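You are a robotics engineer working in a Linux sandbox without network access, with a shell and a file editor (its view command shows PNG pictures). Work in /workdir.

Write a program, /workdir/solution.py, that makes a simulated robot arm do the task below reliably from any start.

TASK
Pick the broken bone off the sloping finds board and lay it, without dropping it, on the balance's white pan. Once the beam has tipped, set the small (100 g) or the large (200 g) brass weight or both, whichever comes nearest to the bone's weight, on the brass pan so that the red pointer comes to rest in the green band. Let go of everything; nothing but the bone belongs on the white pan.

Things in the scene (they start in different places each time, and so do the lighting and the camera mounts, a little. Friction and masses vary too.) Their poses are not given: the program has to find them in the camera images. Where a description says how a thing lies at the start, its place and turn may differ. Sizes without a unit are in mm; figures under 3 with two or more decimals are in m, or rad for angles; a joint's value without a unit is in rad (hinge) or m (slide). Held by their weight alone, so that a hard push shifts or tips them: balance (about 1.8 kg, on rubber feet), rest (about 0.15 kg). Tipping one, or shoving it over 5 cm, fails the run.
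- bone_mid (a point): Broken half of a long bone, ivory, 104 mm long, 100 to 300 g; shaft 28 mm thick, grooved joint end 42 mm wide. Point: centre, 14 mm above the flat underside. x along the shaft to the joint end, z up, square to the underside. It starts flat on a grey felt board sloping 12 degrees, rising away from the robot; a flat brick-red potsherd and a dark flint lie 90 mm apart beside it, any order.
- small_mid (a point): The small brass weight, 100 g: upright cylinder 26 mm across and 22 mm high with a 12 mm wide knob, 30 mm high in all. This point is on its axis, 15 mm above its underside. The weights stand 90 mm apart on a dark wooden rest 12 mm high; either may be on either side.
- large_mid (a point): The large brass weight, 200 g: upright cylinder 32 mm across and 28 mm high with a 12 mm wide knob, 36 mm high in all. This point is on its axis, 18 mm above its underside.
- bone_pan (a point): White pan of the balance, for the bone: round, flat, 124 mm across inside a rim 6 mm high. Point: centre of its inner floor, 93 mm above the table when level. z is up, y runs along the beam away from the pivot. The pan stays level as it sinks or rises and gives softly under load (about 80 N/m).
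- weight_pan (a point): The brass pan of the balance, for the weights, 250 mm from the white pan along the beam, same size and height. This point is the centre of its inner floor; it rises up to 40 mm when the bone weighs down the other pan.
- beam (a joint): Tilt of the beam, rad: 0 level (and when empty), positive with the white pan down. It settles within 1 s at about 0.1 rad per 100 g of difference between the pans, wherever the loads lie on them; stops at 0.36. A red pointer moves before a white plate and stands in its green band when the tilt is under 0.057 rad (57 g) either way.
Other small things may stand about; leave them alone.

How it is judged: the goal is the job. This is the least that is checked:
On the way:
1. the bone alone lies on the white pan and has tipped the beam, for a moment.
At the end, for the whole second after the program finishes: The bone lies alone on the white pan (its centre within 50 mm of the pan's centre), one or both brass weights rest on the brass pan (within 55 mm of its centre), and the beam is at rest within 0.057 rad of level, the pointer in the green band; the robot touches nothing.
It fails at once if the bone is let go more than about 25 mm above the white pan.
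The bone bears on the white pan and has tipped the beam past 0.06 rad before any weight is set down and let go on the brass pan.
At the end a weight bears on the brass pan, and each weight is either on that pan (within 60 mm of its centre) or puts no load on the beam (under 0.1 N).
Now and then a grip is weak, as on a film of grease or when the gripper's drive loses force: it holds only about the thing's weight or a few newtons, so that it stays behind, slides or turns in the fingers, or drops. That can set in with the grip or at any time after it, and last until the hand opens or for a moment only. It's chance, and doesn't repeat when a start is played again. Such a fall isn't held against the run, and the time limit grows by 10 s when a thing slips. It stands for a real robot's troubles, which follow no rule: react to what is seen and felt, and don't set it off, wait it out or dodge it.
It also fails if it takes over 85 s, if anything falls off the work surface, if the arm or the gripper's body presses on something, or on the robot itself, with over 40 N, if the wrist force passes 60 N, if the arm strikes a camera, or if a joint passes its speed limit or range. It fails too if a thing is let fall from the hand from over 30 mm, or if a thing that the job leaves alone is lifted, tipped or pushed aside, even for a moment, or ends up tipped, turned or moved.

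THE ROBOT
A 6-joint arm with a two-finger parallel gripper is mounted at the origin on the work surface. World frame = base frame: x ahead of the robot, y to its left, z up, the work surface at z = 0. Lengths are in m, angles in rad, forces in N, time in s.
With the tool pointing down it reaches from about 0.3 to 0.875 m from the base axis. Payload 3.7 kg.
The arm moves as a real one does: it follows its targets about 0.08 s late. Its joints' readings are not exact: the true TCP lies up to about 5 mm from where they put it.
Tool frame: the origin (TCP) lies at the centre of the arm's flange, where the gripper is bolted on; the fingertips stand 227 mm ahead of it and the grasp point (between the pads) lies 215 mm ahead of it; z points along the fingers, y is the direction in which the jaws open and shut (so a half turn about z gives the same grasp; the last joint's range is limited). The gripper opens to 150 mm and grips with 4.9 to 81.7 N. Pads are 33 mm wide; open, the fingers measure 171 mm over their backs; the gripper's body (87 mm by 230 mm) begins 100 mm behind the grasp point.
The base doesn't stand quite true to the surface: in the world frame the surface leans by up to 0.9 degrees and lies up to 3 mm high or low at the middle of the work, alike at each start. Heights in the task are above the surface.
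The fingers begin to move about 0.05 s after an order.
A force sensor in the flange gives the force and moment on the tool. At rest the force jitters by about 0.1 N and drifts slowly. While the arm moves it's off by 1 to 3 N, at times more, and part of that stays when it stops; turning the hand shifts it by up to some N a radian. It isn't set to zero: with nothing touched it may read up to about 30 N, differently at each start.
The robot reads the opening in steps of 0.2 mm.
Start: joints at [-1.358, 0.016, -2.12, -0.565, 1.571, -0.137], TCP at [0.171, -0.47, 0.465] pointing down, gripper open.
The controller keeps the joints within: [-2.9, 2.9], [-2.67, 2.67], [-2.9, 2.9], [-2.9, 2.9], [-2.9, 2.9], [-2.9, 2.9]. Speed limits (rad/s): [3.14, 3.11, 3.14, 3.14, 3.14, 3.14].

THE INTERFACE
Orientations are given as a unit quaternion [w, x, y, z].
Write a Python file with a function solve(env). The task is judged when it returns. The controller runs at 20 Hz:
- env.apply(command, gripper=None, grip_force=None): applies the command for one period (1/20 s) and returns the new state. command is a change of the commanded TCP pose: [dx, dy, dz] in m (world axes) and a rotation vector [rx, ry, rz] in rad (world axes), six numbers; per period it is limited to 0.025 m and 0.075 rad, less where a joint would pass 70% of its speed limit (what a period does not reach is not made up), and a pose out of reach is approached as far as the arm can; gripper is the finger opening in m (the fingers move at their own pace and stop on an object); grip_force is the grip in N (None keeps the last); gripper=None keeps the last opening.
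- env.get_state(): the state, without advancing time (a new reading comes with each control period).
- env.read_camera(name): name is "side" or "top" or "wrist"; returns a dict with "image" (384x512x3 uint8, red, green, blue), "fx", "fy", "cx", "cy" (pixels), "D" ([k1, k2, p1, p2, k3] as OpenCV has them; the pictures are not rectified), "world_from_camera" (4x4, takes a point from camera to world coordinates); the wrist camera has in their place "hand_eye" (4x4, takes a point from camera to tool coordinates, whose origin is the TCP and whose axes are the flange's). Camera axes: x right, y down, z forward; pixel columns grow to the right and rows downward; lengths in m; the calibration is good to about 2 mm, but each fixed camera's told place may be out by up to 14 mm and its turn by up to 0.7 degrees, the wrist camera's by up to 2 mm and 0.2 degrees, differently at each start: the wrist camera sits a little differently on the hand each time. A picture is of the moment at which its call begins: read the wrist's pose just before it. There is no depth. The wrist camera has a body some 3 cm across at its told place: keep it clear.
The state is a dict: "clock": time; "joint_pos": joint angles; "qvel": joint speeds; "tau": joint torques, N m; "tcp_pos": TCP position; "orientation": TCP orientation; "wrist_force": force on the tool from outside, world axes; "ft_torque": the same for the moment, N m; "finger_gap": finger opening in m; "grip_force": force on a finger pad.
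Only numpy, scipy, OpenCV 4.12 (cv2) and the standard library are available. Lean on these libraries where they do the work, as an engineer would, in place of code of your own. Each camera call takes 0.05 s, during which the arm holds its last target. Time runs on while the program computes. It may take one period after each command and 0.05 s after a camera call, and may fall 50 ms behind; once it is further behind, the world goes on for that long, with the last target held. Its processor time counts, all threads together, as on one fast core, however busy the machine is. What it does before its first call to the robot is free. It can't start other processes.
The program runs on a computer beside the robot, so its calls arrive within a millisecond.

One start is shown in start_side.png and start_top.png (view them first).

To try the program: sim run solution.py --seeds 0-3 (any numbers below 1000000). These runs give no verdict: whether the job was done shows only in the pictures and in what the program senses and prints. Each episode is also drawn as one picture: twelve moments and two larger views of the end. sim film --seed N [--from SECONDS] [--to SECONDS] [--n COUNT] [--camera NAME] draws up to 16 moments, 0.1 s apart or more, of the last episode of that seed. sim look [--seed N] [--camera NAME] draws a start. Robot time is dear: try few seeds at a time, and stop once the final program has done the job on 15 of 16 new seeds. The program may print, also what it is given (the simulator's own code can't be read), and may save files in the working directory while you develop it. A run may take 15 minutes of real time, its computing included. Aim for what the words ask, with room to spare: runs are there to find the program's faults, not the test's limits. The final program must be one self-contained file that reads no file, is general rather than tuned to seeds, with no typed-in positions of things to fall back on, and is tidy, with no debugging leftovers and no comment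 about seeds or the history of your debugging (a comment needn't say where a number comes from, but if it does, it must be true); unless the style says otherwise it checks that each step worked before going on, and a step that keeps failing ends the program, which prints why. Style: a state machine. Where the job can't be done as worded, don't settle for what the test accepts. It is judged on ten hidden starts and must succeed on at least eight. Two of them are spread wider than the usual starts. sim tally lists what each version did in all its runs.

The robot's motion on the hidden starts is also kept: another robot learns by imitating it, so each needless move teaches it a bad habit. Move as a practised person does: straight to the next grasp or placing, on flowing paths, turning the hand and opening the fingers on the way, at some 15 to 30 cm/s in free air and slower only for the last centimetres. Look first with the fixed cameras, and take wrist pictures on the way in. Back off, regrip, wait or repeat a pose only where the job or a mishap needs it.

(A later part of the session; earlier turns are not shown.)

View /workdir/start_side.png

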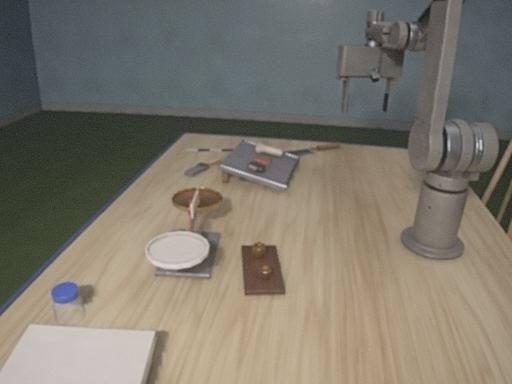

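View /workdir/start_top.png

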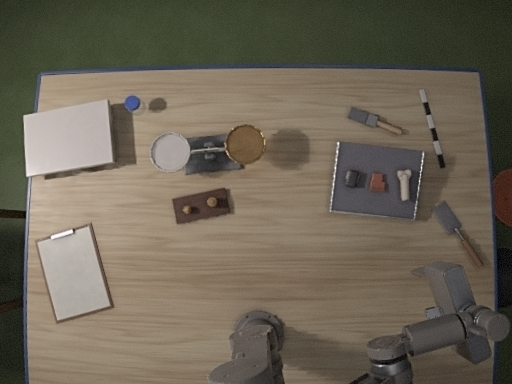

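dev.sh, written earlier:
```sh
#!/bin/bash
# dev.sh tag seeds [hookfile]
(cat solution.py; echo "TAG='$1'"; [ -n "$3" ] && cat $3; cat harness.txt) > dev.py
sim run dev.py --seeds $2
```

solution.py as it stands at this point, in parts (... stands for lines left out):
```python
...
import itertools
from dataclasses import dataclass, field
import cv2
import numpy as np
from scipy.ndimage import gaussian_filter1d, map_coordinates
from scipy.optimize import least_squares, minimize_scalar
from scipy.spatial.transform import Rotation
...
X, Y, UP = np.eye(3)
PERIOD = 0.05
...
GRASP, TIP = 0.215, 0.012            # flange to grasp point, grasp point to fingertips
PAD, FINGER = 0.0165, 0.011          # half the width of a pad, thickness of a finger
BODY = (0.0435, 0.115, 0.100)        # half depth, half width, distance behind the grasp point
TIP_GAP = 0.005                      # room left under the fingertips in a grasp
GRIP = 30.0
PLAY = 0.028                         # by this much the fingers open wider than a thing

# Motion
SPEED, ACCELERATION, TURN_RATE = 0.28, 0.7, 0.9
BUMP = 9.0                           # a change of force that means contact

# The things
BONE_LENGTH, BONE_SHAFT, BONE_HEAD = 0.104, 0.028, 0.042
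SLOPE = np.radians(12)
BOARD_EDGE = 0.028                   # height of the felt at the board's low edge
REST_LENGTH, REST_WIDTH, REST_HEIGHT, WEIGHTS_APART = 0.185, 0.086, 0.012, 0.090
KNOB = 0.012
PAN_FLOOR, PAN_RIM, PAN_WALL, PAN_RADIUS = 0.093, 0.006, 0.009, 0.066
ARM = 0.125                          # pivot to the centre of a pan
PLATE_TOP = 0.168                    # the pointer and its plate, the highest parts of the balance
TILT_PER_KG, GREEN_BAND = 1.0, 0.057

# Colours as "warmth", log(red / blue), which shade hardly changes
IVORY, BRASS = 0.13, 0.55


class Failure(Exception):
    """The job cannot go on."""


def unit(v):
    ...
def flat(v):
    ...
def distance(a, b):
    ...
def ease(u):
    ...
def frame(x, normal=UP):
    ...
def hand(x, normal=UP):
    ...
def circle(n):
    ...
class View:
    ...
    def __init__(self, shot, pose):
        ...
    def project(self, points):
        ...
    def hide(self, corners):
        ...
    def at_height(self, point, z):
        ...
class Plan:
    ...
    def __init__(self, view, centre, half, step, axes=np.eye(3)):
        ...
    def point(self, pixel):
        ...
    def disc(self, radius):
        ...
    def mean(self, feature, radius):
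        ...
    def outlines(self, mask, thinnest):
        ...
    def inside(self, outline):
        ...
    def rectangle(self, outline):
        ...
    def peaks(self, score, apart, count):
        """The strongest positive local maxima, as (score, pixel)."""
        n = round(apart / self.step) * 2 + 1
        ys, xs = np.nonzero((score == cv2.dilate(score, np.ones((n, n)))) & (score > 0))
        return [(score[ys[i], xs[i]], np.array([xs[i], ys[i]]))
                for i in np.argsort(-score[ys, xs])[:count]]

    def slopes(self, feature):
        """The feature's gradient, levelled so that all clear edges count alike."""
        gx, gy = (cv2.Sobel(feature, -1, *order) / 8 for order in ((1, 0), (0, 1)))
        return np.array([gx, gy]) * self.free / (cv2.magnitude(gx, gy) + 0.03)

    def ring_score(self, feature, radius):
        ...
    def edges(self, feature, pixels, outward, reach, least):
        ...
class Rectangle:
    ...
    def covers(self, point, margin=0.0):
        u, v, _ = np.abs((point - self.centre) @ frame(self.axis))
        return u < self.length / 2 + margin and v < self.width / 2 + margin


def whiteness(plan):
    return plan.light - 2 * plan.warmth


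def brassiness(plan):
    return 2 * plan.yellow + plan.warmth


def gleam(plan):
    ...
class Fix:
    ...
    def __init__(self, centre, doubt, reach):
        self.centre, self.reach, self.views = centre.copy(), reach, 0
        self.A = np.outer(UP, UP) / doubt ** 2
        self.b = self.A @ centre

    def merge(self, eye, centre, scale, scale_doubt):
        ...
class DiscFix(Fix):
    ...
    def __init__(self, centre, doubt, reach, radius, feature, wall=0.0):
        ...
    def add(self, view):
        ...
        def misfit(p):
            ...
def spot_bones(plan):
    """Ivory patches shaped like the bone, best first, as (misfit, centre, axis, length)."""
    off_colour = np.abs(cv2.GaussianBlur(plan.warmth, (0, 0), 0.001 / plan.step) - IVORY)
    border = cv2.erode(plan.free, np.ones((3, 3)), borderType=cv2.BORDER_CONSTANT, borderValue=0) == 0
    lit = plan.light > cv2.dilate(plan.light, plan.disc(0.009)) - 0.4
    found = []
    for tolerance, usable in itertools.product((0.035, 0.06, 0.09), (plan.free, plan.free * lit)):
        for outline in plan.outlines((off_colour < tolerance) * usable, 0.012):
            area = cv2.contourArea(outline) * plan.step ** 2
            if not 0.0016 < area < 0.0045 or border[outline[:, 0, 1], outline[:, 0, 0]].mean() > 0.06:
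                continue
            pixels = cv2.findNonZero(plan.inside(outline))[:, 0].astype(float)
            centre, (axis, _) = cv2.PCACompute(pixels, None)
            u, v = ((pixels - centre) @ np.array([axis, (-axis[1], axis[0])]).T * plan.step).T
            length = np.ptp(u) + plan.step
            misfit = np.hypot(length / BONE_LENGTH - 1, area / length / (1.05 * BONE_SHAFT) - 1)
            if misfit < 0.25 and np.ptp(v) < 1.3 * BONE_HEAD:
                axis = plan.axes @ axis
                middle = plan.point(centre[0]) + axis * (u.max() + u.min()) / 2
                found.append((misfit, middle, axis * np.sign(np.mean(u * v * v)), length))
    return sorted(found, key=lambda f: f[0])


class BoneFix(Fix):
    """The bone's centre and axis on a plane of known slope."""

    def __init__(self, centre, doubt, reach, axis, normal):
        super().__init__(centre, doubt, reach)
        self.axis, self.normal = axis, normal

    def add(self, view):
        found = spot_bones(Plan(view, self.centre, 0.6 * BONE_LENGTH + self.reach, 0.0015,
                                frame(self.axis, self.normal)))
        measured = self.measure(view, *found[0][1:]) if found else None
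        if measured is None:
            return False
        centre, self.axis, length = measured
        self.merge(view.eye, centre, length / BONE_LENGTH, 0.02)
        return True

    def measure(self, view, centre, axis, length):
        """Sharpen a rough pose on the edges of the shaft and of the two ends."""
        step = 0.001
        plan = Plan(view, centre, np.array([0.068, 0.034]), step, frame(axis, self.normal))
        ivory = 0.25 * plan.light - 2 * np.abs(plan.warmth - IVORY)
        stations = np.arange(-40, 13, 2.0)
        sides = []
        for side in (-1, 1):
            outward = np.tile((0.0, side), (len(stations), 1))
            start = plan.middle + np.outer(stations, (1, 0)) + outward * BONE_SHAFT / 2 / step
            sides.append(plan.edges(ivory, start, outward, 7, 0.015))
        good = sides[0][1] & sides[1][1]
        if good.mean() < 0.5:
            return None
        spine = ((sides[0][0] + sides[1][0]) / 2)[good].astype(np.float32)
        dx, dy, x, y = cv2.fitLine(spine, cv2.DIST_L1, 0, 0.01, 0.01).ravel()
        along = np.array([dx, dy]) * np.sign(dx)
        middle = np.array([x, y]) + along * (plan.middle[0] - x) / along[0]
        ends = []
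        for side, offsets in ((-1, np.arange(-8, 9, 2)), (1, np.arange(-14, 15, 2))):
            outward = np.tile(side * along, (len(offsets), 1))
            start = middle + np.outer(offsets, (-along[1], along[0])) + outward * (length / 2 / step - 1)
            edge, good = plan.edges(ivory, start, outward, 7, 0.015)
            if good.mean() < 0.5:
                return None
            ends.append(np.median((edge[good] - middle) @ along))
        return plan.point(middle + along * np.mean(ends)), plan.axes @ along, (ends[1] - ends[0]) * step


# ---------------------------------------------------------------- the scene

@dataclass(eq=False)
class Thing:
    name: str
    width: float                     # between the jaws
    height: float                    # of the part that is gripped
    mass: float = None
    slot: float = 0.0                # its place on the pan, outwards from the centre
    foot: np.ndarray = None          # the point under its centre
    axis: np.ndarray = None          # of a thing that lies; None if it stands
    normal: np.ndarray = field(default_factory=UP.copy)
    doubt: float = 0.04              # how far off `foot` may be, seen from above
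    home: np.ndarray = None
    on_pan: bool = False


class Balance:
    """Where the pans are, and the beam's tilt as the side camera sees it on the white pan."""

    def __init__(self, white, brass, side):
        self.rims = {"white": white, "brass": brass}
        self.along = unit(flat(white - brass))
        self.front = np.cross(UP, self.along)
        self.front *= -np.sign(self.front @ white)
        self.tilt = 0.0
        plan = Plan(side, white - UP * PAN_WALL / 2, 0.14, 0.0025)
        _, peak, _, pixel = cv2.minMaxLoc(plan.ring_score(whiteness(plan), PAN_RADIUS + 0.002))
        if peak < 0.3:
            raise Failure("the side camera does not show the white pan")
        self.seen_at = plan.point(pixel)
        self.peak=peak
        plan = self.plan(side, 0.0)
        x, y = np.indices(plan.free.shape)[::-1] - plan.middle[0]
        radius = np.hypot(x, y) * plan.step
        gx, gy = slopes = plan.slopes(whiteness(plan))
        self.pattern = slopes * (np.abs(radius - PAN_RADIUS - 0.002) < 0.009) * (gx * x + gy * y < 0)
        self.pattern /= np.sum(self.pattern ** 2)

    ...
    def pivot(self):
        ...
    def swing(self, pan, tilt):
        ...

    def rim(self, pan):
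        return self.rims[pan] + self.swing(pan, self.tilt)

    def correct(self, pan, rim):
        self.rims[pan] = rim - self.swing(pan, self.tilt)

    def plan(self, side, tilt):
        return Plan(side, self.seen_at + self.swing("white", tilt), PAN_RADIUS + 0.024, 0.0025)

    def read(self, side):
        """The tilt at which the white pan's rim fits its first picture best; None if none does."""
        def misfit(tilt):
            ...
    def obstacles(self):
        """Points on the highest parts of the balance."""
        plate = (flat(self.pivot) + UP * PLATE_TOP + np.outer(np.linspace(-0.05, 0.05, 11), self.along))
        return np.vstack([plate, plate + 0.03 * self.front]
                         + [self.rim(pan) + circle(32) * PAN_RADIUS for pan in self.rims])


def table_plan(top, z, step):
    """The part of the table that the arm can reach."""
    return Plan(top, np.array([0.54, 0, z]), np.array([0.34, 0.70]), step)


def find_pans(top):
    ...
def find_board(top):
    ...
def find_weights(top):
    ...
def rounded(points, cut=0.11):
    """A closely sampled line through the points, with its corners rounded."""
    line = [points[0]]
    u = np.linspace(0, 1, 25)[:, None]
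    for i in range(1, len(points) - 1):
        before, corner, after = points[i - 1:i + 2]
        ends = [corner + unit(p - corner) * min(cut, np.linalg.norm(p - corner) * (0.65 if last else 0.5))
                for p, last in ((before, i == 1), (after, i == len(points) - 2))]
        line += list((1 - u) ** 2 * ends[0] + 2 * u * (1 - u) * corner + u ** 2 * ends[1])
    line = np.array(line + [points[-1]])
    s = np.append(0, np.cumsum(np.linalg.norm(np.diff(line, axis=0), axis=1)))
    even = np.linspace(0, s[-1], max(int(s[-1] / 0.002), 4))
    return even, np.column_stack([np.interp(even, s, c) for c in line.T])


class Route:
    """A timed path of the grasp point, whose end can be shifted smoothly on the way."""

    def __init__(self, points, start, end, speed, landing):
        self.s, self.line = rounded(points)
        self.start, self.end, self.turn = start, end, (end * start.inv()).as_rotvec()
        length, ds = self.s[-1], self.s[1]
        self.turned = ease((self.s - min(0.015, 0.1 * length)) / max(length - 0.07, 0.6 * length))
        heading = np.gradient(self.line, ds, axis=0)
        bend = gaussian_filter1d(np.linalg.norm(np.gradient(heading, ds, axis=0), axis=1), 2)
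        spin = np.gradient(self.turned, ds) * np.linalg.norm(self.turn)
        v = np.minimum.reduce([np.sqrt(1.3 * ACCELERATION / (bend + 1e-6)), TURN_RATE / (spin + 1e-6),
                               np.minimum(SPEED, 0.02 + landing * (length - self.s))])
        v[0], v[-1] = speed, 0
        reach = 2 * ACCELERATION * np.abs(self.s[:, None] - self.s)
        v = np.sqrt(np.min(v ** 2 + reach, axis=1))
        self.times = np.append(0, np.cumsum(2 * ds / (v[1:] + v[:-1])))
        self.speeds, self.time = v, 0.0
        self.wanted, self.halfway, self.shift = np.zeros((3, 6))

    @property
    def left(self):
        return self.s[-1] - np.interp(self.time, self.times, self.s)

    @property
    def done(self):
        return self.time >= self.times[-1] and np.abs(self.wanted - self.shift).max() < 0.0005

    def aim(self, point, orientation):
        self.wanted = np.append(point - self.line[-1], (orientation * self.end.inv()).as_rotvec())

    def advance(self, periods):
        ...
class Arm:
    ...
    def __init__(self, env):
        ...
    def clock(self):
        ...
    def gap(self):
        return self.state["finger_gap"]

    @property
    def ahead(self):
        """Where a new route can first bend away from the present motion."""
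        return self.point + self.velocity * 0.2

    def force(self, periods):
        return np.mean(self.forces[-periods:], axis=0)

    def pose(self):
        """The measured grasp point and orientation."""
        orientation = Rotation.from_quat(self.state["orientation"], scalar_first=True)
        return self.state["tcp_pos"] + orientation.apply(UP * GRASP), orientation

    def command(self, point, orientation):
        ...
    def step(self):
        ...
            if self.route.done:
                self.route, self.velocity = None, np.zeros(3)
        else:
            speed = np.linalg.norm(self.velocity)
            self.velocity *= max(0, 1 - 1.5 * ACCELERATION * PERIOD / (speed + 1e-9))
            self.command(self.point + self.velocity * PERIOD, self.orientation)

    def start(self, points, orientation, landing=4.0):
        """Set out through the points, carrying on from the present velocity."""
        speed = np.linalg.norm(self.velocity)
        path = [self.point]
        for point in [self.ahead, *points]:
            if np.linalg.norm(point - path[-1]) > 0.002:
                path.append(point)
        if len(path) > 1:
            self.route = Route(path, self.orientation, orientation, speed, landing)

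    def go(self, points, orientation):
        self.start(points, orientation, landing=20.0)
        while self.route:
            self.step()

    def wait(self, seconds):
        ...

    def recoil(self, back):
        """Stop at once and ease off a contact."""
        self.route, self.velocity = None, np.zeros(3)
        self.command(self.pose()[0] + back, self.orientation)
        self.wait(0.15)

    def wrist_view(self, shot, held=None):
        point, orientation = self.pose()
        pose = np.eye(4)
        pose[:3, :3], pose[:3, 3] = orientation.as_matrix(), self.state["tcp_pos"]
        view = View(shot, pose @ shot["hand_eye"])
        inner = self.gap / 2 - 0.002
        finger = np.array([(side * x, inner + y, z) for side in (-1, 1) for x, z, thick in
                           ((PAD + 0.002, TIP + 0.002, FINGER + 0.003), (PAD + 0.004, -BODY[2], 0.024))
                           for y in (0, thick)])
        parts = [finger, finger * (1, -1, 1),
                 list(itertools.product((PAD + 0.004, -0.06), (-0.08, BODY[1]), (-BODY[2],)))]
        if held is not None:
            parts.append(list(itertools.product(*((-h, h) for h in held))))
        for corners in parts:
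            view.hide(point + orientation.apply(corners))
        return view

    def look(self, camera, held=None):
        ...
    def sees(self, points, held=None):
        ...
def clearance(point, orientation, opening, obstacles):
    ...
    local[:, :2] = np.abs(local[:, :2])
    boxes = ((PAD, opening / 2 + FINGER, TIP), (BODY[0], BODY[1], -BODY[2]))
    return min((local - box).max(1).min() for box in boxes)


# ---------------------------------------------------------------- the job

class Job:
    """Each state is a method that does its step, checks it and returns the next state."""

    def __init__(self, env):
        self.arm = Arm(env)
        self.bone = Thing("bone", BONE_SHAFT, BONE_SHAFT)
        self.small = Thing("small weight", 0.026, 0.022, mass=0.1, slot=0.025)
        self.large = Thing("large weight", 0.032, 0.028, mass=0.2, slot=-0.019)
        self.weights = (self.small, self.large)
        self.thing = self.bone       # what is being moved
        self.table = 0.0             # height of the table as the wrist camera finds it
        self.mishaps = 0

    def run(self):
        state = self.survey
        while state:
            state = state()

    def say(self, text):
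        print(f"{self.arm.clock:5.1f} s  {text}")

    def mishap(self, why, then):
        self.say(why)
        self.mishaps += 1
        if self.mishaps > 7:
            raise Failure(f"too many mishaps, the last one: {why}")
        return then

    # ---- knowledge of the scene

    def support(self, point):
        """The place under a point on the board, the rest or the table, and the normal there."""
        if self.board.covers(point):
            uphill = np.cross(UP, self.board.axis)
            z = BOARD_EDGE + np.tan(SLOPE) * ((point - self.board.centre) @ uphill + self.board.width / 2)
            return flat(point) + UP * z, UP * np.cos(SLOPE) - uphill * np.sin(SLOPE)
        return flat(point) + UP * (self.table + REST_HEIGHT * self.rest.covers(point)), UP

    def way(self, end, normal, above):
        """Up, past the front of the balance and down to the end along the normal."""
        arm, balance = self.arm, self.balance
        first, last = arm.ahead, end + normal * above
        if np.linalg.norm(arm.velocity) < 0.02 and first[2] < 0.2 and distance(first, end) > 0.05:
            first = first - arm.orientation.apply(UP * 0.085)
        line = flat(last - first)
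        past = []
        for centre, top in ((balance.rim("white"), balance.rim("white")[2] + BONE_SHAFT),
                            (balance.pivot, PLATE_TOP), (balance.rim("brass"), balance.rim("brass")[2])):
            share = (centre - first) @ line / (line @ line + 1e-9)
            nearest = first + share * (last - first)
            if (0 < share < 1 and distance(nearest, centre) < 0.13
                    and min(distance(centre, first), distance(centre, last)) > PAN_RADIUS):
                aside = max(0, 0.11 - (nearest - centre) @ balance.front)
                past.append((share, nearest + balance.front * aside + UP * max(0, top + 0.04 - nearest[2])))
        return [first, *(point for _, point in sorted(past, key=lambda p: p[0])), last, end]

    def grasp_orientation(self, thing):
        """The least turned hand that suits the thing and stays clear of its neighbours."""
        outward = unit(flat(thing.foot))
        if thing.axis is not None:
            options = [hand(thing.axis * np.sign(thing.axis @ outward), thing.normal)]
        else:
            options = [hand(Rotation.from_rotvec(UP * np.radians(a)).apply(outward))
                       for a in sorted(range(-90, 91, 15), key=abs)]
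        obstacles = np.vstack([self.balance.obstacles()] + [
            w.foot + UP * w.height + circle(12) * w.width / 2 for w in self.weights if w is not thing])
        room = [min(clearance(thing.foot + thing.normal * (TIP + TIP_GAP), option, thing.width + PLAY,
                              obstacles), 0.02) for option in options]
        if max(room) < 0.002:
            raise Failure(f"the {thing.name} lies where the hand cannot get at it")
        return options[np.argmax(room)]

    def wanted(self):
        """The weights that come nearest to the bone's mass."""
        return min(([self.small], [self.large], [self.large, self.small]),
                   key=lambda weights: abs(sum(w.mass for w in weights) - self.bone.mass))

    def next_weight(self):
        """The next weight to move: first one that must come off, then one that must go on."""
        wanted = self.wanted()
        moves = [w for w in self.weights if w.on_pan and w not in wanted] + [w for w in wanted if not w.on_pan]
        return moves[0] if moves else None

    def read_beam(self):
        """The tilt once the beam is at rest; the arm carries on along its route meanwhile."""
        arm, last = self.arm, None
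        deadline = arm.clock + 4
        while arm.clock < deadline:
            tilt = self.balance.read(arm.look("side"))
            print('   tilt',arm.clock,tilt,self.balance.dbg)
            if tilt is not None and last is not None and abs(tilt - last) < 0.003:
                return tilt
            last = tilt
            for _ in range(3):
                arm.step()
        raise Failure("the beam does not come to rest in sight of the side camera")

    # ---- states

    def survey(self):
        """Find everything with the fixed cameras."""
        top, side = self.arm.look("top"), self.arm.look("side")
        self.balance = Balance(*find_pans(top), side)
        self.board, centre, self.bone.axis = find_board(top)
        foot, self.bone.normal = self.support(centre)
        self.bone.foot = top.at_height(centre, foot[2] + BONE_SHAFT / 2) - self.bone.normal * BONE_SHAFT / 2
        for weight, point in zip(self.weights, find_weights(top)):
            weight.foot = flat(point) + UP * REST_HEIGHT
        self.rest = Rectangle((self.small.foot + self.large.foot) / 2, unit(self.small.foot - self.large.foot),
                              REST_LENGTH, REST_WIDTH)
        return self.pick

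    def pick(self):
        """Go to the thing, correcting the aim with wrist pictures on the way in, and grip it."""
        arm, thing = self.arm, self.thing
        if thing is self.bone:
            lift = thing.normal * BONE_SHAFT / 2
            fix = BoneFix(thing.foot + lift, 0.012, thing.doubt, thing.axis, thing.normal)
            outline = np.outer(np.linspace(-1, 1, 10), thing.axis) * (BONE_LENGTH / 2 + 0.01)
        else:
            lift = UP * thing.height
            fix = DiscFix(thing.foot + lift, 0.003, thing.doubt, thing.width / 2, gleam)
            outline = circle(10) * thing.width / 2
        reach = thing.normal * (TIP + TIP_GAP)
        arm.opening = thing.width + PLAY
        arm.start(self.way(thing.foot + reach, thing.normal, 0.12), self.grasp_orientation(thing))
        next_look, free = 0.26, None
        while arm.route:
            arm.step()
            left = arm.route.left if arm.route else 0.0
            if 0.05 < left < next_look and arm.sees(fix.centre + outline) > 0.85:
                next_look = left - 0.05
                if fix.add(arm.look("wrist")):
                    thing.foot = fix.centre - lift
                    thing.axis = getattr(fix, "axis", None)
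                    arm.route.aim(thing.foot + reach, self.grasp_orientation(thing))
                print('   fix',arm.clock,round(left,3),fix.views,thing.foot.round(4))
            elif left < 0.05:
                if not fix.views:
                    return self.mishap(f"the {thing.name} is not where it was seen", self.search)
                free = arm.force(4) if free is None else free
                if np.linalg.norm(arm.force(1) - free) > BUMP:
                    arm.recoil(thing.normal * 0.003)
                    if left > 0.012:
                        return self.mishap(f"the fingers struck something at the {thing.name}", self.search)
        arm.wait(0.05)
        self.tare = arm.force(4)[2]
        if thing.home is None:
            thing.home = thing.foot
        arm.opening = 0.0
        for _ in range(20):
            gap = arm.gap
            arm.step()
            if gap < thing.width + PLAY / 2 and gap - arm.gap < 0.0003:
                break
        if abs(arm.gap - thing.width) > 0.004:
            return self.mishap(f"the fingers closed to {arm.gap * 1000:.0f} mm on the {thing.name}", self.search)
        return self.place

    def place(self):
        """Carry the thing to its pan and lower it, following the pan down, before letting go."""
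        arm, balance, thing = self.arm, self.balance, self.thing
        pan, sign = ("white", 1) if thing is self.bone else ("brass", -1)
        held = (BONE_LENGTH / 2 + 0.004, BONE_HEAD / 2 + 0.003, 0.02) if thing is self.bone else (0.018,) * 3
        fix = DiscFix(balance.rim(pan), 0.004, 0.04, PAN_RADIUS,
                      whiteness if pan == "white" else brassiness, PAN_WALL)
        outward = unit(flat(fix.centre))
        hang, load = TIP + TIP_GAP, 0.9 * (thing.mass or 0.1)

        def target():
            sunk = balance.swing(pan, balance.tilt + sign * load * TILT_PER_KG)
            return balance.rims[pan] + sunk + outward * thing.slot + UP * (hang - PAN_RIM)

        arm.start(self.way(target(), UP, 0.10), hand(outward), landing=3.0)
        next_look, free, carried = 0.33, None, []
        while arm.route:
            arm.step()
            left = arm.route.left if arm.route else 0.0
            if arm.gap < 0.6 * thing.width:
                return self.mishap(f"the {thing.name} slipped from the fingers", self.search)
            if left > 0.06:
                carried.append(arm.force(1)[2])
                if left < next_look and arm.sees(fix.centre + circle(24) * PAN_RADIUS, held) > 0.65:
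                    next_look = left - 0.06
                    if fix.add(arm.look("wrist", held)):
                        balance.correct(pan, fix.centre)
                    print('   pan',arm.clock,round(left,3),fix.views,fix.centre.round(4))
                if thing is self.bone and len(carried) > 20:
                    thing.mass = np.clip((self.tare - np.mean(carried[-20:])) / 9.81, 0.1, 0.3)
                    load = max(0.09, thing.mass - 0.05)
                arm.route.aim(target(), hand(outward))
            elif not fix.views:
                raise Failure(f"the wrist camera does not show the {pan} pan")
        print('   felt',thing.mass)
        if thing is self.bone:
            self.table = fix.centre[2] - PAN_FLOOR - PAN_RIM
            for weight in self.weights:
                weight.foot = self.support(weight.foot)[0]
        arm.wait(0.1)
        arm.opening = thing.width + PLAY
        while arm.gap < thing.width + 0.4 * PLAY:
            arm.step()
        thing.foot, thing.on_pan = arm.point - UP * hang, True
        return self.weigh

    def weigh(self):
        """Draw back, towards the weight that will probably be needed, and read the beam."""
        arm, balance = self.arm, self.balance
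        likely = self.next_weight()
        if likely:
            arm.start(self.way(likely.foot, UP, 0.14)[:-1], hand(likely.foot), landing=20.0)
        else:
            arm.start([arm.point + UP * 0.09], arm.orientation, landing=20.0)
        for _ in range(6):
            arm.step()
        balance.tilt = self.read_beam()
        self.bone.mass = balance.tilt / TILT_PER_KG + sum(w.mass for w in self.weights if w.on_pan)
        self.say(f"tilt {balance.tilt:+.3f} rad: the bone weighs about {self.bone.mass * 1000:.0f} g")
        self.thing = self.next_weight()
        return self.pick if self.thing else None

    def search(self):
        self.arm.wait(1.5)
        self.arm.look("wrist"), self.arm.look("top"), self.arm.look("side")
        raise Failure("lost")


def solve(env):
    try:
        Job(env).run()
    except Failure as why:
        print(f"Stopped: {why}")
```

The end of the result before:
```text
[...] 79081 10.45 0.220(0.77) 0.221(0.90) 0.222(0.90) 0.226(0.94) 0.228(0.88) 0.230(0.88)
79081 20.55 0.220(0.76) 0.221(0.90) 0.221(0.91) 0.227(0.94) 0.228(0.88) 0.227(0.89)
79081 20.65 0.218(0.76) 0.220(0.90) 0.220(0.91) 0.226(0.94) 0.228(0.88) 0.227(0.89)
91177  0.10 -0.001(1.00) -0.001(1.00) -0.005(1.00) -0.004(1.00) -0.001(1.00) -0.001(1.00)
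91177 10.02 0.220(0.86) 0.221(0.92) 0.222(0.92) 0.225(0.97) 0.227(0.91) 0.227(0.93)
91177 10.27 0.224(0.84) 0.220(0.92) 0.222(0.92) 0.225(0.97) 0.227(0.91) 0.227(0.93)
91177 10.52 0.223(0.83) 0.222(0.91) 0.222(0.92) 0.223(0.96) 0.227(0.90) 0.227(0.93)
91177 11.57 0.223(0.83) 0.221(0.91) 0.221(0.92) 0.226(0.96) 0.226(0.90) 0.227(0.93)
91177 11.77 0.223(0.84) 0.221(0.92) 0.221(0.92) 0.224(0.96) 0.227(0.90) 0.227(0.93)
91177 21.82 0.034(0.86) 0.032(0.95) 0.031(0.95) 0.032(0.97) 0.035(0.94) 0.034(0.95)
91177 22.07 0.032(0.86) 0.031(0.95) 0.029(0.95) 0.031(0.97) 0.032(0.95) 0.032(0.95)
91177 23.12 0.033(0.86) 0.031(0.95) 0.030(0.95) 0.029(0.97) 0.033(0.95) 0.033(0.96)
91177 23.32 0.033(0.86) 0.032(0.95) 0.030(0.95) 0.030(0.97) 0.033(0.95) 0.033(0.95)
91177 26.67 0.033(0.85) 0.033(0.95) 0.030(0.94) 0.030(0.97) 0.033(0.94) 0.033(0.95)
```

```bash
cd /workdir; python3 - <<'E'
s=open('solution.py').read()
def rep(a,b,n=1):
    global s
    assert s.count(a)>=1,a
    s=s.replace(a,b)
rep("    return 2 * plan.yellow + plan.warmth\n","    return 4 * np.minimum(plan.warmth, BRASS)\n")
rep("IVORY, BRASS = 0.13, 0.55","IVORY, BRASS = 0.13, 0.5")
rep("0.093, 0.006, 0.009, 0.066","0.093, 0.006, 0.009, 0.067")
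rep("def slopes(self, feature):","def slopes(self, feature, clear=0.03):")
rep("(cv2.magnitude(gx, gy) + 0.03)","(cv2.magnitude(gx, gy) + clear)")
rep("BONE_LENGTH, BONE_SHAFT, BONE_HEAD = 0.104, 0.028, 0.042\n","BONE_LENGTH, BONE_SHAFT, BONE_HEAD = 0.104, 0.028, 0.042\nBONE_OUTLINE = 0.0165                # height of its outline, seen from above, over its underside\n")
rep("ARM = 0.125 ","BASE_LENGTH, BASE_WIDTH, BASE_HEIGHT = 0.190, 0.120, 0.014\nARM = 0.125 ")
rep("BUMP = 9.0                           # a change of force that means contact","CREEP = 0.015                        # speed where the fingers may touch something hard\nBUMP = 7.0                           # a change of force that means contact")
a=s.index("        self.peak=peak"); b=s.index("    @property\n    def pivot")
s=s[:a]+'''        gx, gy = slopes = self.slopes(side, 0.0)
        y, x = (np.indices(gx.shape) - len(gx) // 2) * plan.step
        radius, near = np.hypot(x, y), unit(flat(side.eye - self.seen_at))
        edge = (np.abs(radius - PAN_RADIUS) < 0.013) & (gx * x + gy * y < 0)
        clear_of_bone = x * near[0] + y * near[1] > -0.5 * radius
        self.pattern = slopes * edge * clear_of_bone
        self.pattern /= np.sum(self.pattern ** 2)

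'''+s[b:]
a=s.index("    def plan(self, side"); b=s.index("def table_plan")
s=s[:a]+'''    @property
    def base(self):
        return Rectangle(self.pivot, self.along, BASE_LENGTH, BASE_WIDTH)

    def slopes(self, side, tilt):
        plan = Plan(side, self.seen_at + self.swing("white", tilt), PAN_RADIUS + 0.024, 0.0025)
        return plan.slopes(np.exp(plan.light) / 200 - plan.warmth, 0.06)

    def read(self, side):
        """The tilt at which the white pan's rim fits its first picture best; None if none does."""
        def misfit(tilt):
            return -np.sum(self.slopes(side, tilt) * self.pattern)

        rough = min(np.arange(-0.36, 0.37, 0.02), key=misfit)
        best = minimize_scalar(misfit, bounds=(rough - 0.02, rough + 0.02), options={"xatol": 5e-4})
        self.dbg=-best.fun
        return best.x if best.fun < -0.5 else None

    def obstacles(self):
        """Points on the highest parts of the balance."""
        plate = Rectangle(self.pivot + 0.012 * self.front, self.along, 0.09, 0.03)
        return np.vstack([plate.outline(PLATE_TOP)] + [self.rim(pan) + circle(32) * PAN_RADIUS
                                                      for pan in self.rims])


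'''+s[b:]
rep('''        return u < self.length / 2 + margin and v < self.width / 2 + margin
''','''        return u < self.length / 2 + margin and v < self.width / 2 + margin

    def outline(self, z):
        """Points around the edge at height z."""
        square = circle(64) / np.abs(circle(64)).max(1, keepdims=True)
        return flat(self.centre) + UP * z + square * (self.length / 2, self.width / 2, 0) @ frame(self.axis).T
''')
rep('''

# ---------------------------------------------------------------- the scene
''','''

def spot_weights(plan):
    """Brass patches the size of a weight, standing or lying, as rectangles."""
    brass = (plan.yellow > 0.27) & (plan.yellow > 0.5 * plan.warmth) & (plan.free > 0)
    brass = cv2.morphologyEx(brass.astype(np.uint8), cv2.MORPH_CLOSE, plan.disc(0.003))
    patches = [plan.rectangle(outline) for outline in plan.outlines(brass, 0.008)]
    return [patch for patch in patches if patch.width > 0.018 and patch.length < 0.055]


class PatchFix(Fix):
    """The centre of a weight that has fallen, and its axis if it lies."""

    def add(self, view):
        patches = spot_weights(Plan(view, self.centre, self.reach + 0.04, 0.001))
        patch = min(patches, key=lambda p: distance(p.centre, self.centre), default=None)
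        if patch is None or distance(patch.centre, self.centre) > self.reach:
            return False
        self.axis = patch.axis
        self.merge(view.eye, patch.centre, 1.0, 1.0)
        return True


# ---------------------------------------------------------------- the scene
''')
rep("        self.centre, self.reach, self.views = centre.copy(), reach, 0\n","        self.centre, self.axis, self.reach, self.views = centre.copy(), None, reach, 0\n")
a=s.index("    slot: float"); b=s.index("class Balance")
s=s[:a]+'''    foot: np.ndarray = None          # the point under its centre
    axis: np.ndarray = None          # of a thing that lies; None if it stands
    normal: np.ndarray = field(default_factory=UP.copy)
    pan: str = None                  # the pan it is on
    home: np.ndarray = None          # where it was first gripped
    fallen: bool = False             # it has slipped, so that its pose is less certain

    @property
    def grasp(self):
        return self.foot + self.normal * (TIP + TIP_GAP)

    def outline(self):
        """Points around its top."""
        if self.name == "bone":
            return Rectangle(self.foot, flat(self.axis), BONE_LENGTH, self.width).outline(self.foot[2] + self.height)
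        return self.foot + UP * self.height + circle(12) * self.width / 2


'''+s[b:]
rep("def __init__(self, points, start, end, speed, landing):","def __init__(self, points, start, end, speed, landing, creep):")
rep("np.minimum(SPEED, 0.02 + landing * (length - self.s))])","np.clip(CREEP + landing * (length - creep - self.s), CREEP, SPEED)])")
rep('''    def start(self, points, orientation, landing=4.0):
        """Set out through the points, carrying on from the present velocity."""''','''    def start(self, points, orientation, landing=20.0, creep=0.0):
        """Set out through the points, carrying on from the present velocity.

        Near the end the speed is `landing` times the way left; the last `creep` is crept.
        """''')
rep("Route(path, self.orientation, orientation, speed, landing)","Route(path, self.orientation, orientation, speed, landing, creep)")
rep("        self.start(points, orientation, landing=20.0)\n","        self.start(points, orientation)\n")
rep('''    def force(self, periods):
        return np.mean(self.forces[-periods:], axis=0)
''','''    @property
    def left(self):
        return self.route.left if self.route else 0.0

    def force(self, periods):
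        return np.mean(self.forces[-periods:], axis=0)

    def bumped(self):
        return np.linalg.norm(self.force(1) - np.median(self.forces[-10:], axis=0)) > BUMP
''')
rep('''    def wrist_view(self''','''    def open(self, width):
        """Let go of a thing, and wait until the fingers are clear of it."""
        self.opening = width + PLAY
        for _ in range(20):
            self.step()
            if self.gap > width + 0.4 * PLAY:
                return
        raise Failure("the fingers do not open")

    def close(self):
        self.opening = 0.0
        for _ in range(20):
            gap = self.gap
            self.step()
            if gap < 0.002 or (gap - self.gap < 0.0003 and self.state["grip_force"] > 1):
                return

    def wrist_view(self''')
a=s.index("class Job:"); b=s.index("def solve(env)")
s=s[:a]+'''class Job:
    """Each state is a method that does its step, checks it and returns the next state."""

    def __init__(self, env):
        self.arm = Arm(env)
        self.parked = self.arm.pose()
        self.bone = Thing("bone", BONE_SHAFT, BONE_SHAFT)
        self.small = Thing("small weight", 0.026, 0.022, mass=0.1)
        self.large = Thing("large weight", 0.032, 0.028, mass=0.2)
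        self.weights = (self.small, self.large)
        self.things = (self.bone, *self.weights)
        self.thing = self.bone       # what is being moved
        self.balance = self.board = self.rest = None
        self.table = 0.0             # height of the table as the wrist camera finds it
        self.tare = 0.0              # upward force reading with an empty hand
        self.wanted = []             # the weights that belong on the brass pan
        self.rejected = []           # choices that the beam has shown to be wrong
        self.mishaps = 0

    def run(self):
        state = self.survey
        while state:
            state = state()

    def say(self, text):
        print(f"{self.arm.clock:5.1f} s  {text}")

    def mishap(self, why, then):
        self.say(why)
        self.mishaps += 1
        if self.mishaps > 8:
            raise Failure(f"too many mishaps, the last: {why}")
        return then

    # ---- finding the way

    def support(self, point, pan=None):
        """The place under a point on whatever is there, and the normal at that place."""
        if pan:
            return flat(point) + UP * (self.balance.rim(pan)[2] - PAN_RIM), UP
        if self.board.covers(point):
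            uphill = np.cross(UP, self.board.axis)
            z = BOARD_EDGE + np.tan(SLOPE) * ((point - self.board.centre) @ uphill + self.board.width / 2)
            return flat(point) + UP * z, UP * np.cos(SLOPE) - uphill * np.sin(SLOPE)
        z = max(REST_HEIGHT * self.rest.covers(point), BASE_HEIGHT * self.balance.base.covers(point))
        return flat(point) + UP * (self.table + z), UP

    def way(self, end, normal, above):
        """Up, past the front of the balance and down to the end along the normal."""
        arm, balance = self.arm, self.balance
        first, last = arm.ahead, end + normal * above
        if distance(first, end) < 0.05 and first[2] < last[2] + 0.03:
            return [end + normal * 0.6 * ((first - end) @ normal), end]
        if np.linalg.norm(arm.velocity) < 0.02 and first[2] < 0.16:
            first = first - arm.orientation.apply(UP * 0.085)
        line, past = flat(last - first), []
        for centre, top in [(balance.pivot, PLATE_TOP)] + [
                (balance.rim(pan), balance.rim(pan)[2] + BONE_SHAFT) for pan in balance.rims]:
            share = (centre - first) @ line / (line @ line + 1e-9)
            nearest = first + share * (last - first)
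            if (0 < share < 1 and distance(nearest, centre) < 0.13
                    and min(distance(centre, first), distance(centre, last)) > PAN_RADIUS):
                aside = max(0, 0.11 - (nearest - centre) @ balance.front)
                past.append((share, nearest + balance.front * aside + UP * max(0, top + 0.04 - nearest[2])))
        return [first, *(point for _, point in sorted(past, key=lambda p: p[0])), last, end]

    def grasp_orientation(self, thing):
        """The least turned hand that suits the thing and stays clear of its neighbours."""
        outward = unit(flat(thing.foot))
        axis = outward if thing.axis is None else thing.axis
        turns = [0] if thing is self.bone else [0, 90, 15, -15, 30, -30, 45, -45, 60, -60, 75, -75]
        if thing.axis is None:
            turns.sort(key=abs)
        axes = [Rotation.from_rotvec(UP * turn, degrees=True).apply(axis) for turn in turns]
        options = [hand(x if x @ outward > -0.1 else -x, thing.normal) for x in axes]
        obstacles = [self.balance.obstacles(), self.rest.outline(self.table + REST_HEIGHT - 0.004),
                     self.balance.base.outline(self.table + BASE_HEIGHT - 0.004)]
        obstacles = np.vstack(obstacles + [other.outline() for other in self.things if other is not thing])
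        room = [min(clearance(thing.grasp, option, thing.width + PLAY, obstacles), 0.008) for option in options]
        if max(room) < -0.004:
            raise Failure(f"the {thing.name} lies where the hand cannot get at it")
        return options[np.argmax(room)]

    def place_on_pan(self, thing, pan):
        """The thing's offset from the pan's centre, and the hand's x axis that leaves room for it."""
        outward = unit(flat(self.balance.rim(pan)))
        for other in self.weights:
            if other is not thing and other.pan == pan:
                offset = flat(other.foot - self.balance.rim(pan))
                away = -unit(offset) if np.linalg.norm(offset) > 0.003 else outward
                return away * max(0, 0.044 + offset @ away), away * np.sign(away @ outward)
        return outward * (-0.019 if thing is self.large else 0.0), outward

    # ---- the beam

    def read_beam(self):
        """Read the tilt once the beam is at rest; the arm carries on along its route meanwhile."""
        arm, balance, last = self.arm, self.balance, None
        deadline = arm.clock + 4
        while arm.clock < deadline:
            tilt = balance.read(arm.look("side"))
            print('   tilt',round(arm.clock,2),tilt and round(tilt,4),round(balance.dbg,2))
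            if tilt is not None and last is not None and abs(tilt - last) < 0.004:
                for thing in self.things:
                    if thing.pan:
                        thing.foot = thing.foot + balance.swing(thing.pan, tilt) - balance.swing(thing.pan, balance.tilt)
                balance.tilt = tilt
                return True
            last = tilt
            for _ in range(2):
                arm.step()
        return False

    def pan_holding(self, thing):
        """The pan, if any, on which the thing must be to account for the tilt."""
        others = sum(t.mass * {"white": 1, "brass": -1, None: 0}[t.pan] for t in self.things if t is not thing)
        extra = self.balance.tilt / TILT_PER_KG - others
        if abs(extra) < (0.06 if thing is self.bone else thing.mass / 2):
            return None
        return "white" if extra > 0 else "brass"

    def choose_weights(self):
        """The weights nearest to the bone's mass; a choice made stands unless it is clearly worse."""
        def miss(weights):
            return abs(sum(w.mass for w in weights) - self.bone.mass) - 0.005 * (weights == self.wanted)

        choices = ([self.small], [self.large], [self.large, self.small])
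        return min((c for c in choices if c not in self.rejected), key=miss)

    def next_weight(self, wanted):
        """The next weight to move: first one that must come off, then one that must go on."""
        moves = [w for w in self.weights if w.pan and w not in wanted] + [w for w in wanted if not w.pan]
        return moves[0] if moves else None

    # ---- states

    def survey(self):
        """Find everything with the fixed cameras."""
        top, side = self.arm.look("top"), self.arm.look("side")
        try:
            self.balance = Balance(*find_pans(top), side)
            self.board, centre, self.bone.axis = find_board(top)
            small, large = find_weights(top)
        except Failure as why:
            return self.mishap(str(why), self.survey)
        self.rest = Rectangle((small + large) / 2, unit(small - large), REST_LENGTH, REST_WIDTH)
        self.small.foot, self.large.foot = self.support(small)[0], self.support(large)[0]
        self.locate(self.bone, top, centre)
        return self.reach

    def locate(self, thing, view, centre):
        """Put the thing on the line of sight through `centre`, on whatever is there."""
        for _ in range(2):
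            thing.foot, thing.normal = self.support(centre, thing.pan)
            centre = view.at_height(centre, thing.foot[2] + thing.height / 2)
        thing.foot = centre - thing.normal * thing.height / 2

    def reach(self):
        """Bring the open fingers round the thing, correcting the aim with wrist pictures on the way in."""
        arm, thing = self.arm, self.thing
        if thing is self.bone:
            lift = thing.normal * BONE_OUTLINE
            fix = BoneFix(thing.foot + lift, 0.004 if thing.fallen else 0.012, 0.04, thing.axis, thing.normal)
        elif thing.fallen:
            lift = UP * thing.height / 2
            fix = PatchFix(thing.foot + lift, 0.002, 0.04)
        else:
            lift = UP * thing.height
            fix = DiscFix(thing.foot + lift, 0.003, 0.04, thing.width / 2, gleam)
        in_contrast = thing is self.bone or thing.pan != "brass"
        arm.opening = thing.width + PLAY
        arm.start(self.way(thing.grasp, thing.normal, 0.12), self.grasp_orientation(thing),
                  landing=4.0, creep=0.012 * thing.fallen)
        next_look = 0.26
        while arm.route:
            arm.step()
            left = arm.left
            if in_contrast and 0.05 < left < next_look and arm.sees(thing.outline()) > 0.8:
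                next_look = left - 0.05
                if fix.add(arm.look("wrist")):
                    thing.foot, thing.axis = fix.centre - lift, fix.axis
                    arm.route.aim(thing.grasp, self.grasp_orientation(thing))
                print('   fix',round(arm.clock,2),round(left,3),fix.views,thing.foot.round(4))
            elif left < 0.05 and in_contrast and not fix.views:
                return self.mishap(f"the {thing.name} is not where it was seen", self.search)
            elif left < 0.05 and arm.bumped():
                arm.recoil(thing.normal * 0.003)
                if left > 0.012:
                    return self.mishap(f"the fingers struck something at the {thing.name}", self.search)
        return self.grip

    def grip(self):
        """Close the fingers and check that they have the thing between them."""
        arm, thing = self.arm, self.thing
        self.tare = arm.force(3)[2]
        arm.close()
        print('   gap',arm.gap)
        least, most = (-0.006, 0.014) if thing.fallen else (-0.004, 0.003)
        if not least < arm.gap - thing.width < most:
            return self.mishap(f"the fingers closed to {arm.gap * 1000:.0f} mm on the {thing.name}", self.search)
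        if thing.home is None:
            thing.home = thing.foot
        return self.lay if thing is self.bone or thing in self.wanted else self.put_back

    def check_hold(self, start):
        """The state that deals with a failing grip, or None if the grip holds."""
        arm, thing = self.arm, self.thing
        if arm.gap < KNOB - 0.004:
            return self.mishap(f"the {thing.name} slipped from the fingers", self.search)
        if arm.state["grip_force"] < GRIP / 2 and np.linalg.norm(arm.pose()[0] - start) < 0.005:
            arm.recoil(start - arm.pose()[0])
            arm.open(arm.gap)
            return self.mishap(f"the grip on the {thing.name} is weak", self.grip)
        return None

    def lay(self):
        """Carry the thing to its pan and lower it, following the pan down, before letting go."""
        arm, balance, thing = self.arm, self.balance, self.thing
        if thing is self.bone:
            pan, colour, held, load = "white", whiteness, (BONE_LENGTH / 2 + 0.004, BONE_HEAD / 2 + 0.003, 0.02), 0.09
        else:
            pan, colour, held, load = "brass", brassiness, (0.02, 0.02, 0.02), -0.9 * thing.mass
        fix = DiscFix(balance.rim(pan), 0.004, 0.04, PAN_RADIUS, colour, PAN_WALL)
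        offset, heading = self.place_on_pan(thing, pan)
        start, hang = arm.point, TIP + TIP_GAP
        if thing.pan:
            thing.pan, balance.tilt = None, balance.tilt - (balance.tilt if thing is self.bone else thing.mass * TILT_PER_KG)
            fix = DiscFix(balance.rim(pan), 0.004, 0.04, PAN_RADIUS, colour, PAN_WALL)

        def target():
            sunk = balance.swing(pan, balance.tilt + load * TILT_PER_KG)
            return balance.rims[pan] + sunk + offset + UP * (hang - PAN_RIM)

        arm.start(self.way(target(), UP, 0.10), hand(heading), landing=3.5)
        next_look, carried = 0.33, []
        while arm.route:
            arm.step()
            left, trouble = arm.left, self.check_hold(start)
            if trouble:
                return trouble
            if left > 0.06:
                carried.append(arm.force(1)[2])
                if left < next_look and arm.sees(fix.centre + circle(24) * PAN_RADIUS, held) > 0.7:
                    next_look = left - 0.06
                    if fix.add(arm.look("wrist", held)):
                        balance.correct(pan, fix.centre)
                    print('   pan',round(arm.clock,2),round(left,3),fix.views,fix.centre.round(4))
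                if thing is self.bone and len(carried) > 15:
                    thing.mass = np.clip((self.tare - np.mean(carried[-30:])) / 9.81, 0.1, 0.3)
                    load = max(0.09, thing.mass - 0.05)
                elif thing is not self.bone and arm.gap < KNOB + 0.003:
                    hang = TIP + thing.height + 0.003
                arm.route.aim(target(), hand(heading))
            elif not fix.views:
                raise Failure(f"the wrist camera does not show the {pan} pan")
            elif arm.bumped():
                arm.recoil(UP * 0.003)
        print('   felt',thing.mass)
        if thing is self.bone:
            self.table = balance.rims[pan][2] - PAN_FLOOR - PAN_RIM
            for weight in self.weights:
                weight.foot = self.support(weight.foot)[0]
        arm.open(arm.gap)
        thing.pan, thing.axis, thing.normal = pan, None if thing.axis is None else heading, UP
        thing.foot = self.support(balance.rim(pan) + offset, pan)[0]
        return self.weigh

    def put_back(self):
        """Return a weight that is not wanted to its place on the rest."""
        arm, thing = self.arm, self.thing
        start, thing.foot, thing.pan = arm.point, thing.home, None
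        arm.start(self.way(thing.grasp, UP, 0.10), self.grasp_orientation(thing), landing=4.0, creep=0.008)
        while arm.route:
            arm.step()
            trouble = self.check_hold(start)
            if trouble:
                return trouble
            if arm.left < 0.05 and arm.bumped():
                arm.recoil(UP * 0.001)
        arm.open(arm.gap)
        return self.weigh

    def weigh(self):
        """Draw back, read the beam, check the last step by it and choose the next."""
        arm, balance, thing = self.arm, self.balance, self.thing
        clear = flat(arm.point) + UP * max(arm.point[2], balance.rim(thing.pan or "white")[2] + 0.075)
        more = thing.pan and (thing is self.bone or self.next_weight(self.wanted))
        arm.start([clear, clear + balance.front * 0.12] if more else [clear], arm.orientation)
        for _ in range(3):
            arm.step()
        if not self.read_beam():
            raise Failure("the beam does not come to rest in sight of the side camera")
        if self.pan_holding(thing) != thing.pan:
            return self.mishap(f"the beam shows that the {thing.name} is not where it was put", self.search)
        loaded = [w for w in (self.large, self.small) if w.pan]
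        self.bone.mass = balance.tilt / TILT_PER_KG + sum(w.mass for w in loaded)
        self.say(f"tilt {balance.tilt:+.3f} rad: the bone weighs about {self.bone.mass * 1000:.0f} g")
        wanted = self.choose_weights()
        if loaded and loaded == self.wanted != wanted:
            self.rejected.append(loaded)
        self.wanted = wanted
        self.thing = self.next_weight(wanted)
        return self.reach if self.thing else self.finish

    def finish(self):
        """Come to rest clear of the balance, with the pointer in the green band."""
        while self.arm.route:
            self.arm.step()
        if abs(self.balance.tilt) > GREEN_BAND:
            raise Failure("no choice of weights brings the pointer into the green band")
        self.say("balanced with the " + " and the ".join(w.name for w in self.wanted))

    def search(self):
        """Find a lost thing: from just above, from higher up, then with the arm out of the way."""
        arm, thing = self.arm, self.thing
        thing.fallen, thing.pan = True, None
        arm.opening = thing.width + 2 * PLAY
        lost = arm.pose()[0]
        near = UP * max(arm.ahead[2], self.support(lost)[0][2] + 0.13, lost[2] + 0.03) + flat(arm.ahead)
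        if lost[2] < 0.08 and distance(lost, arm.ahead) < 0.02:
            arm.go([near], arm.orientation)
        else:
            arm.wait(0.3)
            arm.go([flat(arm.point) + UP * max(0.2, near[2])], arm.orientation)
        high = flat(lost) - unit(flat(lost)) * 0.05 + UP * 0.3
        for camera, pose in (("wrist", None), ("wrist", (high, hand(lost))), ("top", self.parked)):
            if pose:
                arm.go([flat(arm.point) + UP * 0.27, pose[0]], pose[1])
            if self.read_beam() and self.watch(thing, camera):
                self.say(f"found the {thing.name}" + (f" on the {thing.pan} pan" if thing.pan else ""))
                print('   at',thing.foot.round(3),thing.axis)
                if thing is self.bone:
                    placed = thing.pan == "white" and distance(thing.foot, self.balance.rim("white")) < 0.025
                else:
                    placed = thing.pan == "brass"
                return self.weigh if placed else self.reach
        raise Failure(f"the {thing.name} is nowhere to be seen")

    def watch(self, thing, camera):
        """Look for the thing until it has come to rest; False if it is not in sight."""
        thing.pan, last = self.pan_holding(thing), None
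        for _ in range(12):
            view = self.arm.look(camera)
            if not self.spot(thing, view, camera):
                return False
            if last is not None and distance(last, thing.foot) < 0.003:
                return True
            last = thing.foot
            self.arm.wait(0.2)
        return True

    def spot(self, thing, view, camera):
        if thing.pan:
            plan = Plan(view, self.balance.rim(thing.pan) + UP * (thing.height / 2 - PAN_RIM), 0.12, 0.001)
        elif camera == "top":
            plan = table_plan(view, 0.03, 0.002)
        else:
            plan = Plan(view, self.support(view.eye)[0] + UP * thing.height / 2, 0.35, 0.0015)
        if thing is self.bone:
            found = [(centre, axis) for _, centre, axis, _ in spot_bones(plan)]
        elif thing.pan == "brass":
            found = [(self.balance.rim("brass") + UP * (thing.height / 2 - PAN_RIM), None)]
        else:
            other = self.large if thing is self.small else self.small
            found = [(patch.centre, patch.axis) for patch in spot_weights(plan)
                     if distance(view.at_height(patch.centre, other.foot[2] + other.height / 2), other.foot) > 0.025]
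            found.sort(key=lambda f: distance(f[0], view.eye))
        if found:
            centre, thing.axis = found[0]
            self.locate(thing, view, centre)
        return bool(found)


'''+s[b:]
open('solution.py','w').write(s)
E
cat > h_drop.py <<'E'
# PLAN: by camera tag parity; drop the n-th gripped thing after a share of the carry
import random
_R=random.Random()
def HOOK(r,c,g,f):
    st=r.env.get_state()
    if not hasattr(r,'n'): r.n=0; r.t0=None; r.was=False; r.fire=0; r.done=False; r.delay=_R.uniform(*DELAY)
    held=g==0.0 and st['grip_force']>20
    if g!=0.0: r.was=False; r.t0=None
    if held and not r.was: r.was=True; r.n+=1; r.t0=st['clock']; r.w=st['finger_gap']
    if not r.done and r.n==WHICH and r.t0 and st['clock']>r.t0+r.delay:
        r.done=True; r.fire=STEPS; print('INJECT',round(st['clock'],2),st['tcp_pos'].round(3))
    if r.fire: r.fire-=1; return c,r.w+OPEN,f
    return c,g,f
E
(cat h_drop.py; echo "WHICH=2;DELAY=(0.5,1.5);STEPS=3;OPEN=.006") > h1.py;  ./dev.sh w 4-7 h1.py | grep -v "  pan \|tilt [0-9]"
```

```text
seed 4: ran (28.47 s, 0.07 s of it while the program computed)
  peaks (forces smoothed over 0.04 s; joint_speed as a share of its limit): {'wrist_N': 11.43, 'joint_speed': 0.45}
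  printed:
       fix 1.42 0.255 1 [ 0.5832 -0.2794  0.0439]
       fix 1.62 0.199 2 [ 0.5818 -0.2802  0.0456]
       fix 1.92 0.115 3 [ 0.5804 -0.2812  0.0483]
       fix 2.12 0.06 4 [ 0.5801 -0.2815  0.0492]
       gap 0.025842
       felt 0.3
      6.9 s  tilt +0.279 rad: the bone weighs about 279 g
       fix 7.77 0.257 1 [0.5335 0.4216 0.0125]
       fix 7.97 0.201 2 [0.5334 0.4223 0.0117]
       fix 8.17 0.145 3 [0.533  0.4236 0.0096]
       fix 8.37 0.09 4 [0.5327 0.4242 0.0082]
       gap 0.031506
    INJECT 10.47 [0.542 0.323 0.347]
     10.9 s  the large weight slipped from the fingers
     12.0 s  found the large weight
       at [0.634 0.195 0.   ] [0.8944272  0.44721358 0.        ]
       fix 12.17 0.233 1 [6.340e-01 1.946e-01 3.000e-04]
       fix 12.62 0.183 2 [6.345e-01 1.939e-01 4.000e-04]
       fix 13.42 0.132 3 [0.6348 0.1946 0.001 ]
       fix 14.17 0.078 4 [0.6346 0.1949 0.0026]
       gap 0.032214
       felt 0.2
     19.6 s  tilt +0.092 rad: the bone weighs about 292 g
       fix 21.02 0.255 1 [0.5292 0.3327 0.0124]
       fix 21.22 0.199 2 [0.5293 0.3333 0.0119]
       fix 21.42 0.143 3 [0.529  0.3341 0.0104]
       fix 21.62 0.088 4 [0.5289 0.3345 0.0095]
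       gap 0.025311
       felt 0.1
     26.8 s  tilt -0.007 rad: the bone weighs about 293 g
     27.1 s  balanced with the large weight and the small weight
    log 63279 stalls [(np.float64(11.72), np.float64(0.15))]
seed 5: ran (19.85 s, 0.05 s of it while the program computed)
  peaks (forces smoothed over 0.04 s; joint_speed as a share of its limit): {'wrist_N': 3.83, 'joint_speed': 0.44}
  printed:
       fix 1.4 0.251 1 [ 0.5222 -0.1983  0.0456]
       fix 1.6 0.195 1 [ 0.5222 -0.1983  0.0456]
       fix 1.85 0.125 2 [ 0.52   -0.1998  0.0498]
       fix 2.05 0.069 3 [ 0.5197 -0.1999  0.0506]
       gap 0.025842
       felt 0.17689518099331936
      7.2 s  tilt +0.209 rad: the bone weighs about 209 g
       fix 8.45 0.094 1 [0.3186 0.39   0.0096]
       gap 0.031506
    INJECT 10.95 [0.439 0.236 0.373]
     11.4 s  the large weight slipped from the fingers
     12.4 s  found the large weight
       at [ 0.507  0.079 -0.003] [-0.35112345  0.93632918  0.        ]
       fix 12.6 0.222 1 [ 0.507   0.079  -0.0026]
       fix 12.95 0.167 2 [ 0.5071  0.0788 -0.0026]
       fix 13.15 0.111 3 [ 0.5073  0.0785 -0.0026]
       fix 13.35 0.059 4 [ 0.5073  0.0787 -0.0026]
       gap 0.035931
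       felt 0.2
     18.3 s  tilt +0.015 rad: the bone weighs about 215 g
     18.4 s  balanced with the large weight
    log 74650 stalls [(np.float64(12.15), np.float64(0.15))]
seed 6: ran (19.45 s, 0.05 s of it while the program computed)
  peaks (forces smoothed over 0.04 s; joint_speed as a share of its limit): {'wrist_N': 3.59, 'joint_speed': 0.53}
  printed:
       fix 1.5 0.258 1 [ 0.5486 -0.1745  0.0439]
       fix 1.7 0.202 2 [ 0.5466 -0.1766  0.0474]
       fix 1.9 0.146 3 [ 0.5454 -0.178   0.0502]
       fix 2.1 0.09 4 [ 0.5447 -0.1787  0.0522]
       gap 0.025842
       felt 0.14863561365032602
      7.5 s  tilt +0.198 rad: the bone weighs about 198 g
       fix 8.0 0.168 1 [0.3141 0.2853 0.0118]
       fix 8.2 0.115 2 [0.3141 0.2853 0.0119]
       fix 8.4 0.061 3 [0.3141 0.2853 0.0119]
       gap 0.031328999999999996
    INJECT 10.25 [0.343 0.242 0.357]
     10.7 s  the large weight slipped from the fingers
     11.8 s  found the large weight
       at [ 0.39   0.147 -0.   ] [-0.37139063  0.92847671  0.        ]
       fix 11.9 0.241 1 [ 0.3904  0.1469 -0.0004]
       fix 12.25 0.188 2 [ 0.3902  0.1471 -0.0004]
       fix 12.6 0.132 3 [ 3.907e-01  1.466e-01 -3.000e-04]
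       fix 12.9 0.076 4 [ 0.3905  0.1463 -0.0009]
       gap 0.038939999999999995
       felt 0.2
     17.7 s  tilt -0.005 rad: the bone weighs about 195 g
     18.1 s  balanced with the large weight
    log 98311 stalls [(np.float64(11.45), np.float64(0.15))]
seed 7: ran (23.52 s, 0.07 s of it while the program computed)
  peaks (forces smoothed over 0.04 s; joint_speed as a share of its limit): {'wrist_N': 3.07, 'joint_speed': 0.5}
  printed:
       fix 0.88 0.25 1 [ 0.4291 -0.3722  0.0459]
       fix 1.12 0.195 1 [ 0.4291 -0.3722  0.0459]
       fix 1.38 0.137 2 [ 0.4254 -0.3746  0.053 ]
       fix 1.57 0.081 3 [ 0.4248 -0.3749  0.0542]
       gap 0.025842
       felt 0.1
      7.3 s  tilt +0.110 rad: the bone weighs about 110 g
       fix 8.22 0.172 1 [0.3665 0.2394 0.0104]
       fix 8.43 0.116 2 [0.3666 0.2394 0.0106]
       fix 8.62 0.061 3 [0.3667 0.2394 0.0107]
       gap 0.025311
    INJECT 10.97 [0.49  0.106 0.412]
     11.5 s  the small weight slipped from the fingers
     13.9 s  found the small weight
       at [ 0.401  0.123 -0.002] [-0.16439899  0.98639392  0.        ]
       fix 15.12 0.197 1 [ 0.4015  0.1224 -0.0018]
       fix 15.62 0.146 2 [ 0.4017  0.1217 -0.0013]
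       fix 16.02 0.091 3 [0.402  0.1212 0.    ]
       gap 0.025488
       felt 0.1
     21.8 s  tilt +0.013 rad: the bone weighs about 113 g
     22.1 s  balanced with the small weight
    log 55314 stalls [(np.float64(12.48), np.float64(0.15)), (np.float64(13.58), np.float64(0.15))]
seed 4 drawn, picture: /workdir/pics/film_27_4.png
seed 5 drawn, picture: /workdir/pics/film_27_5.png
seed 6 drawn, picture: /workdir/pics/film_27_6.png
seed 7 drawn, picture: /workdir/pics/film_27_7.png
4 run
```

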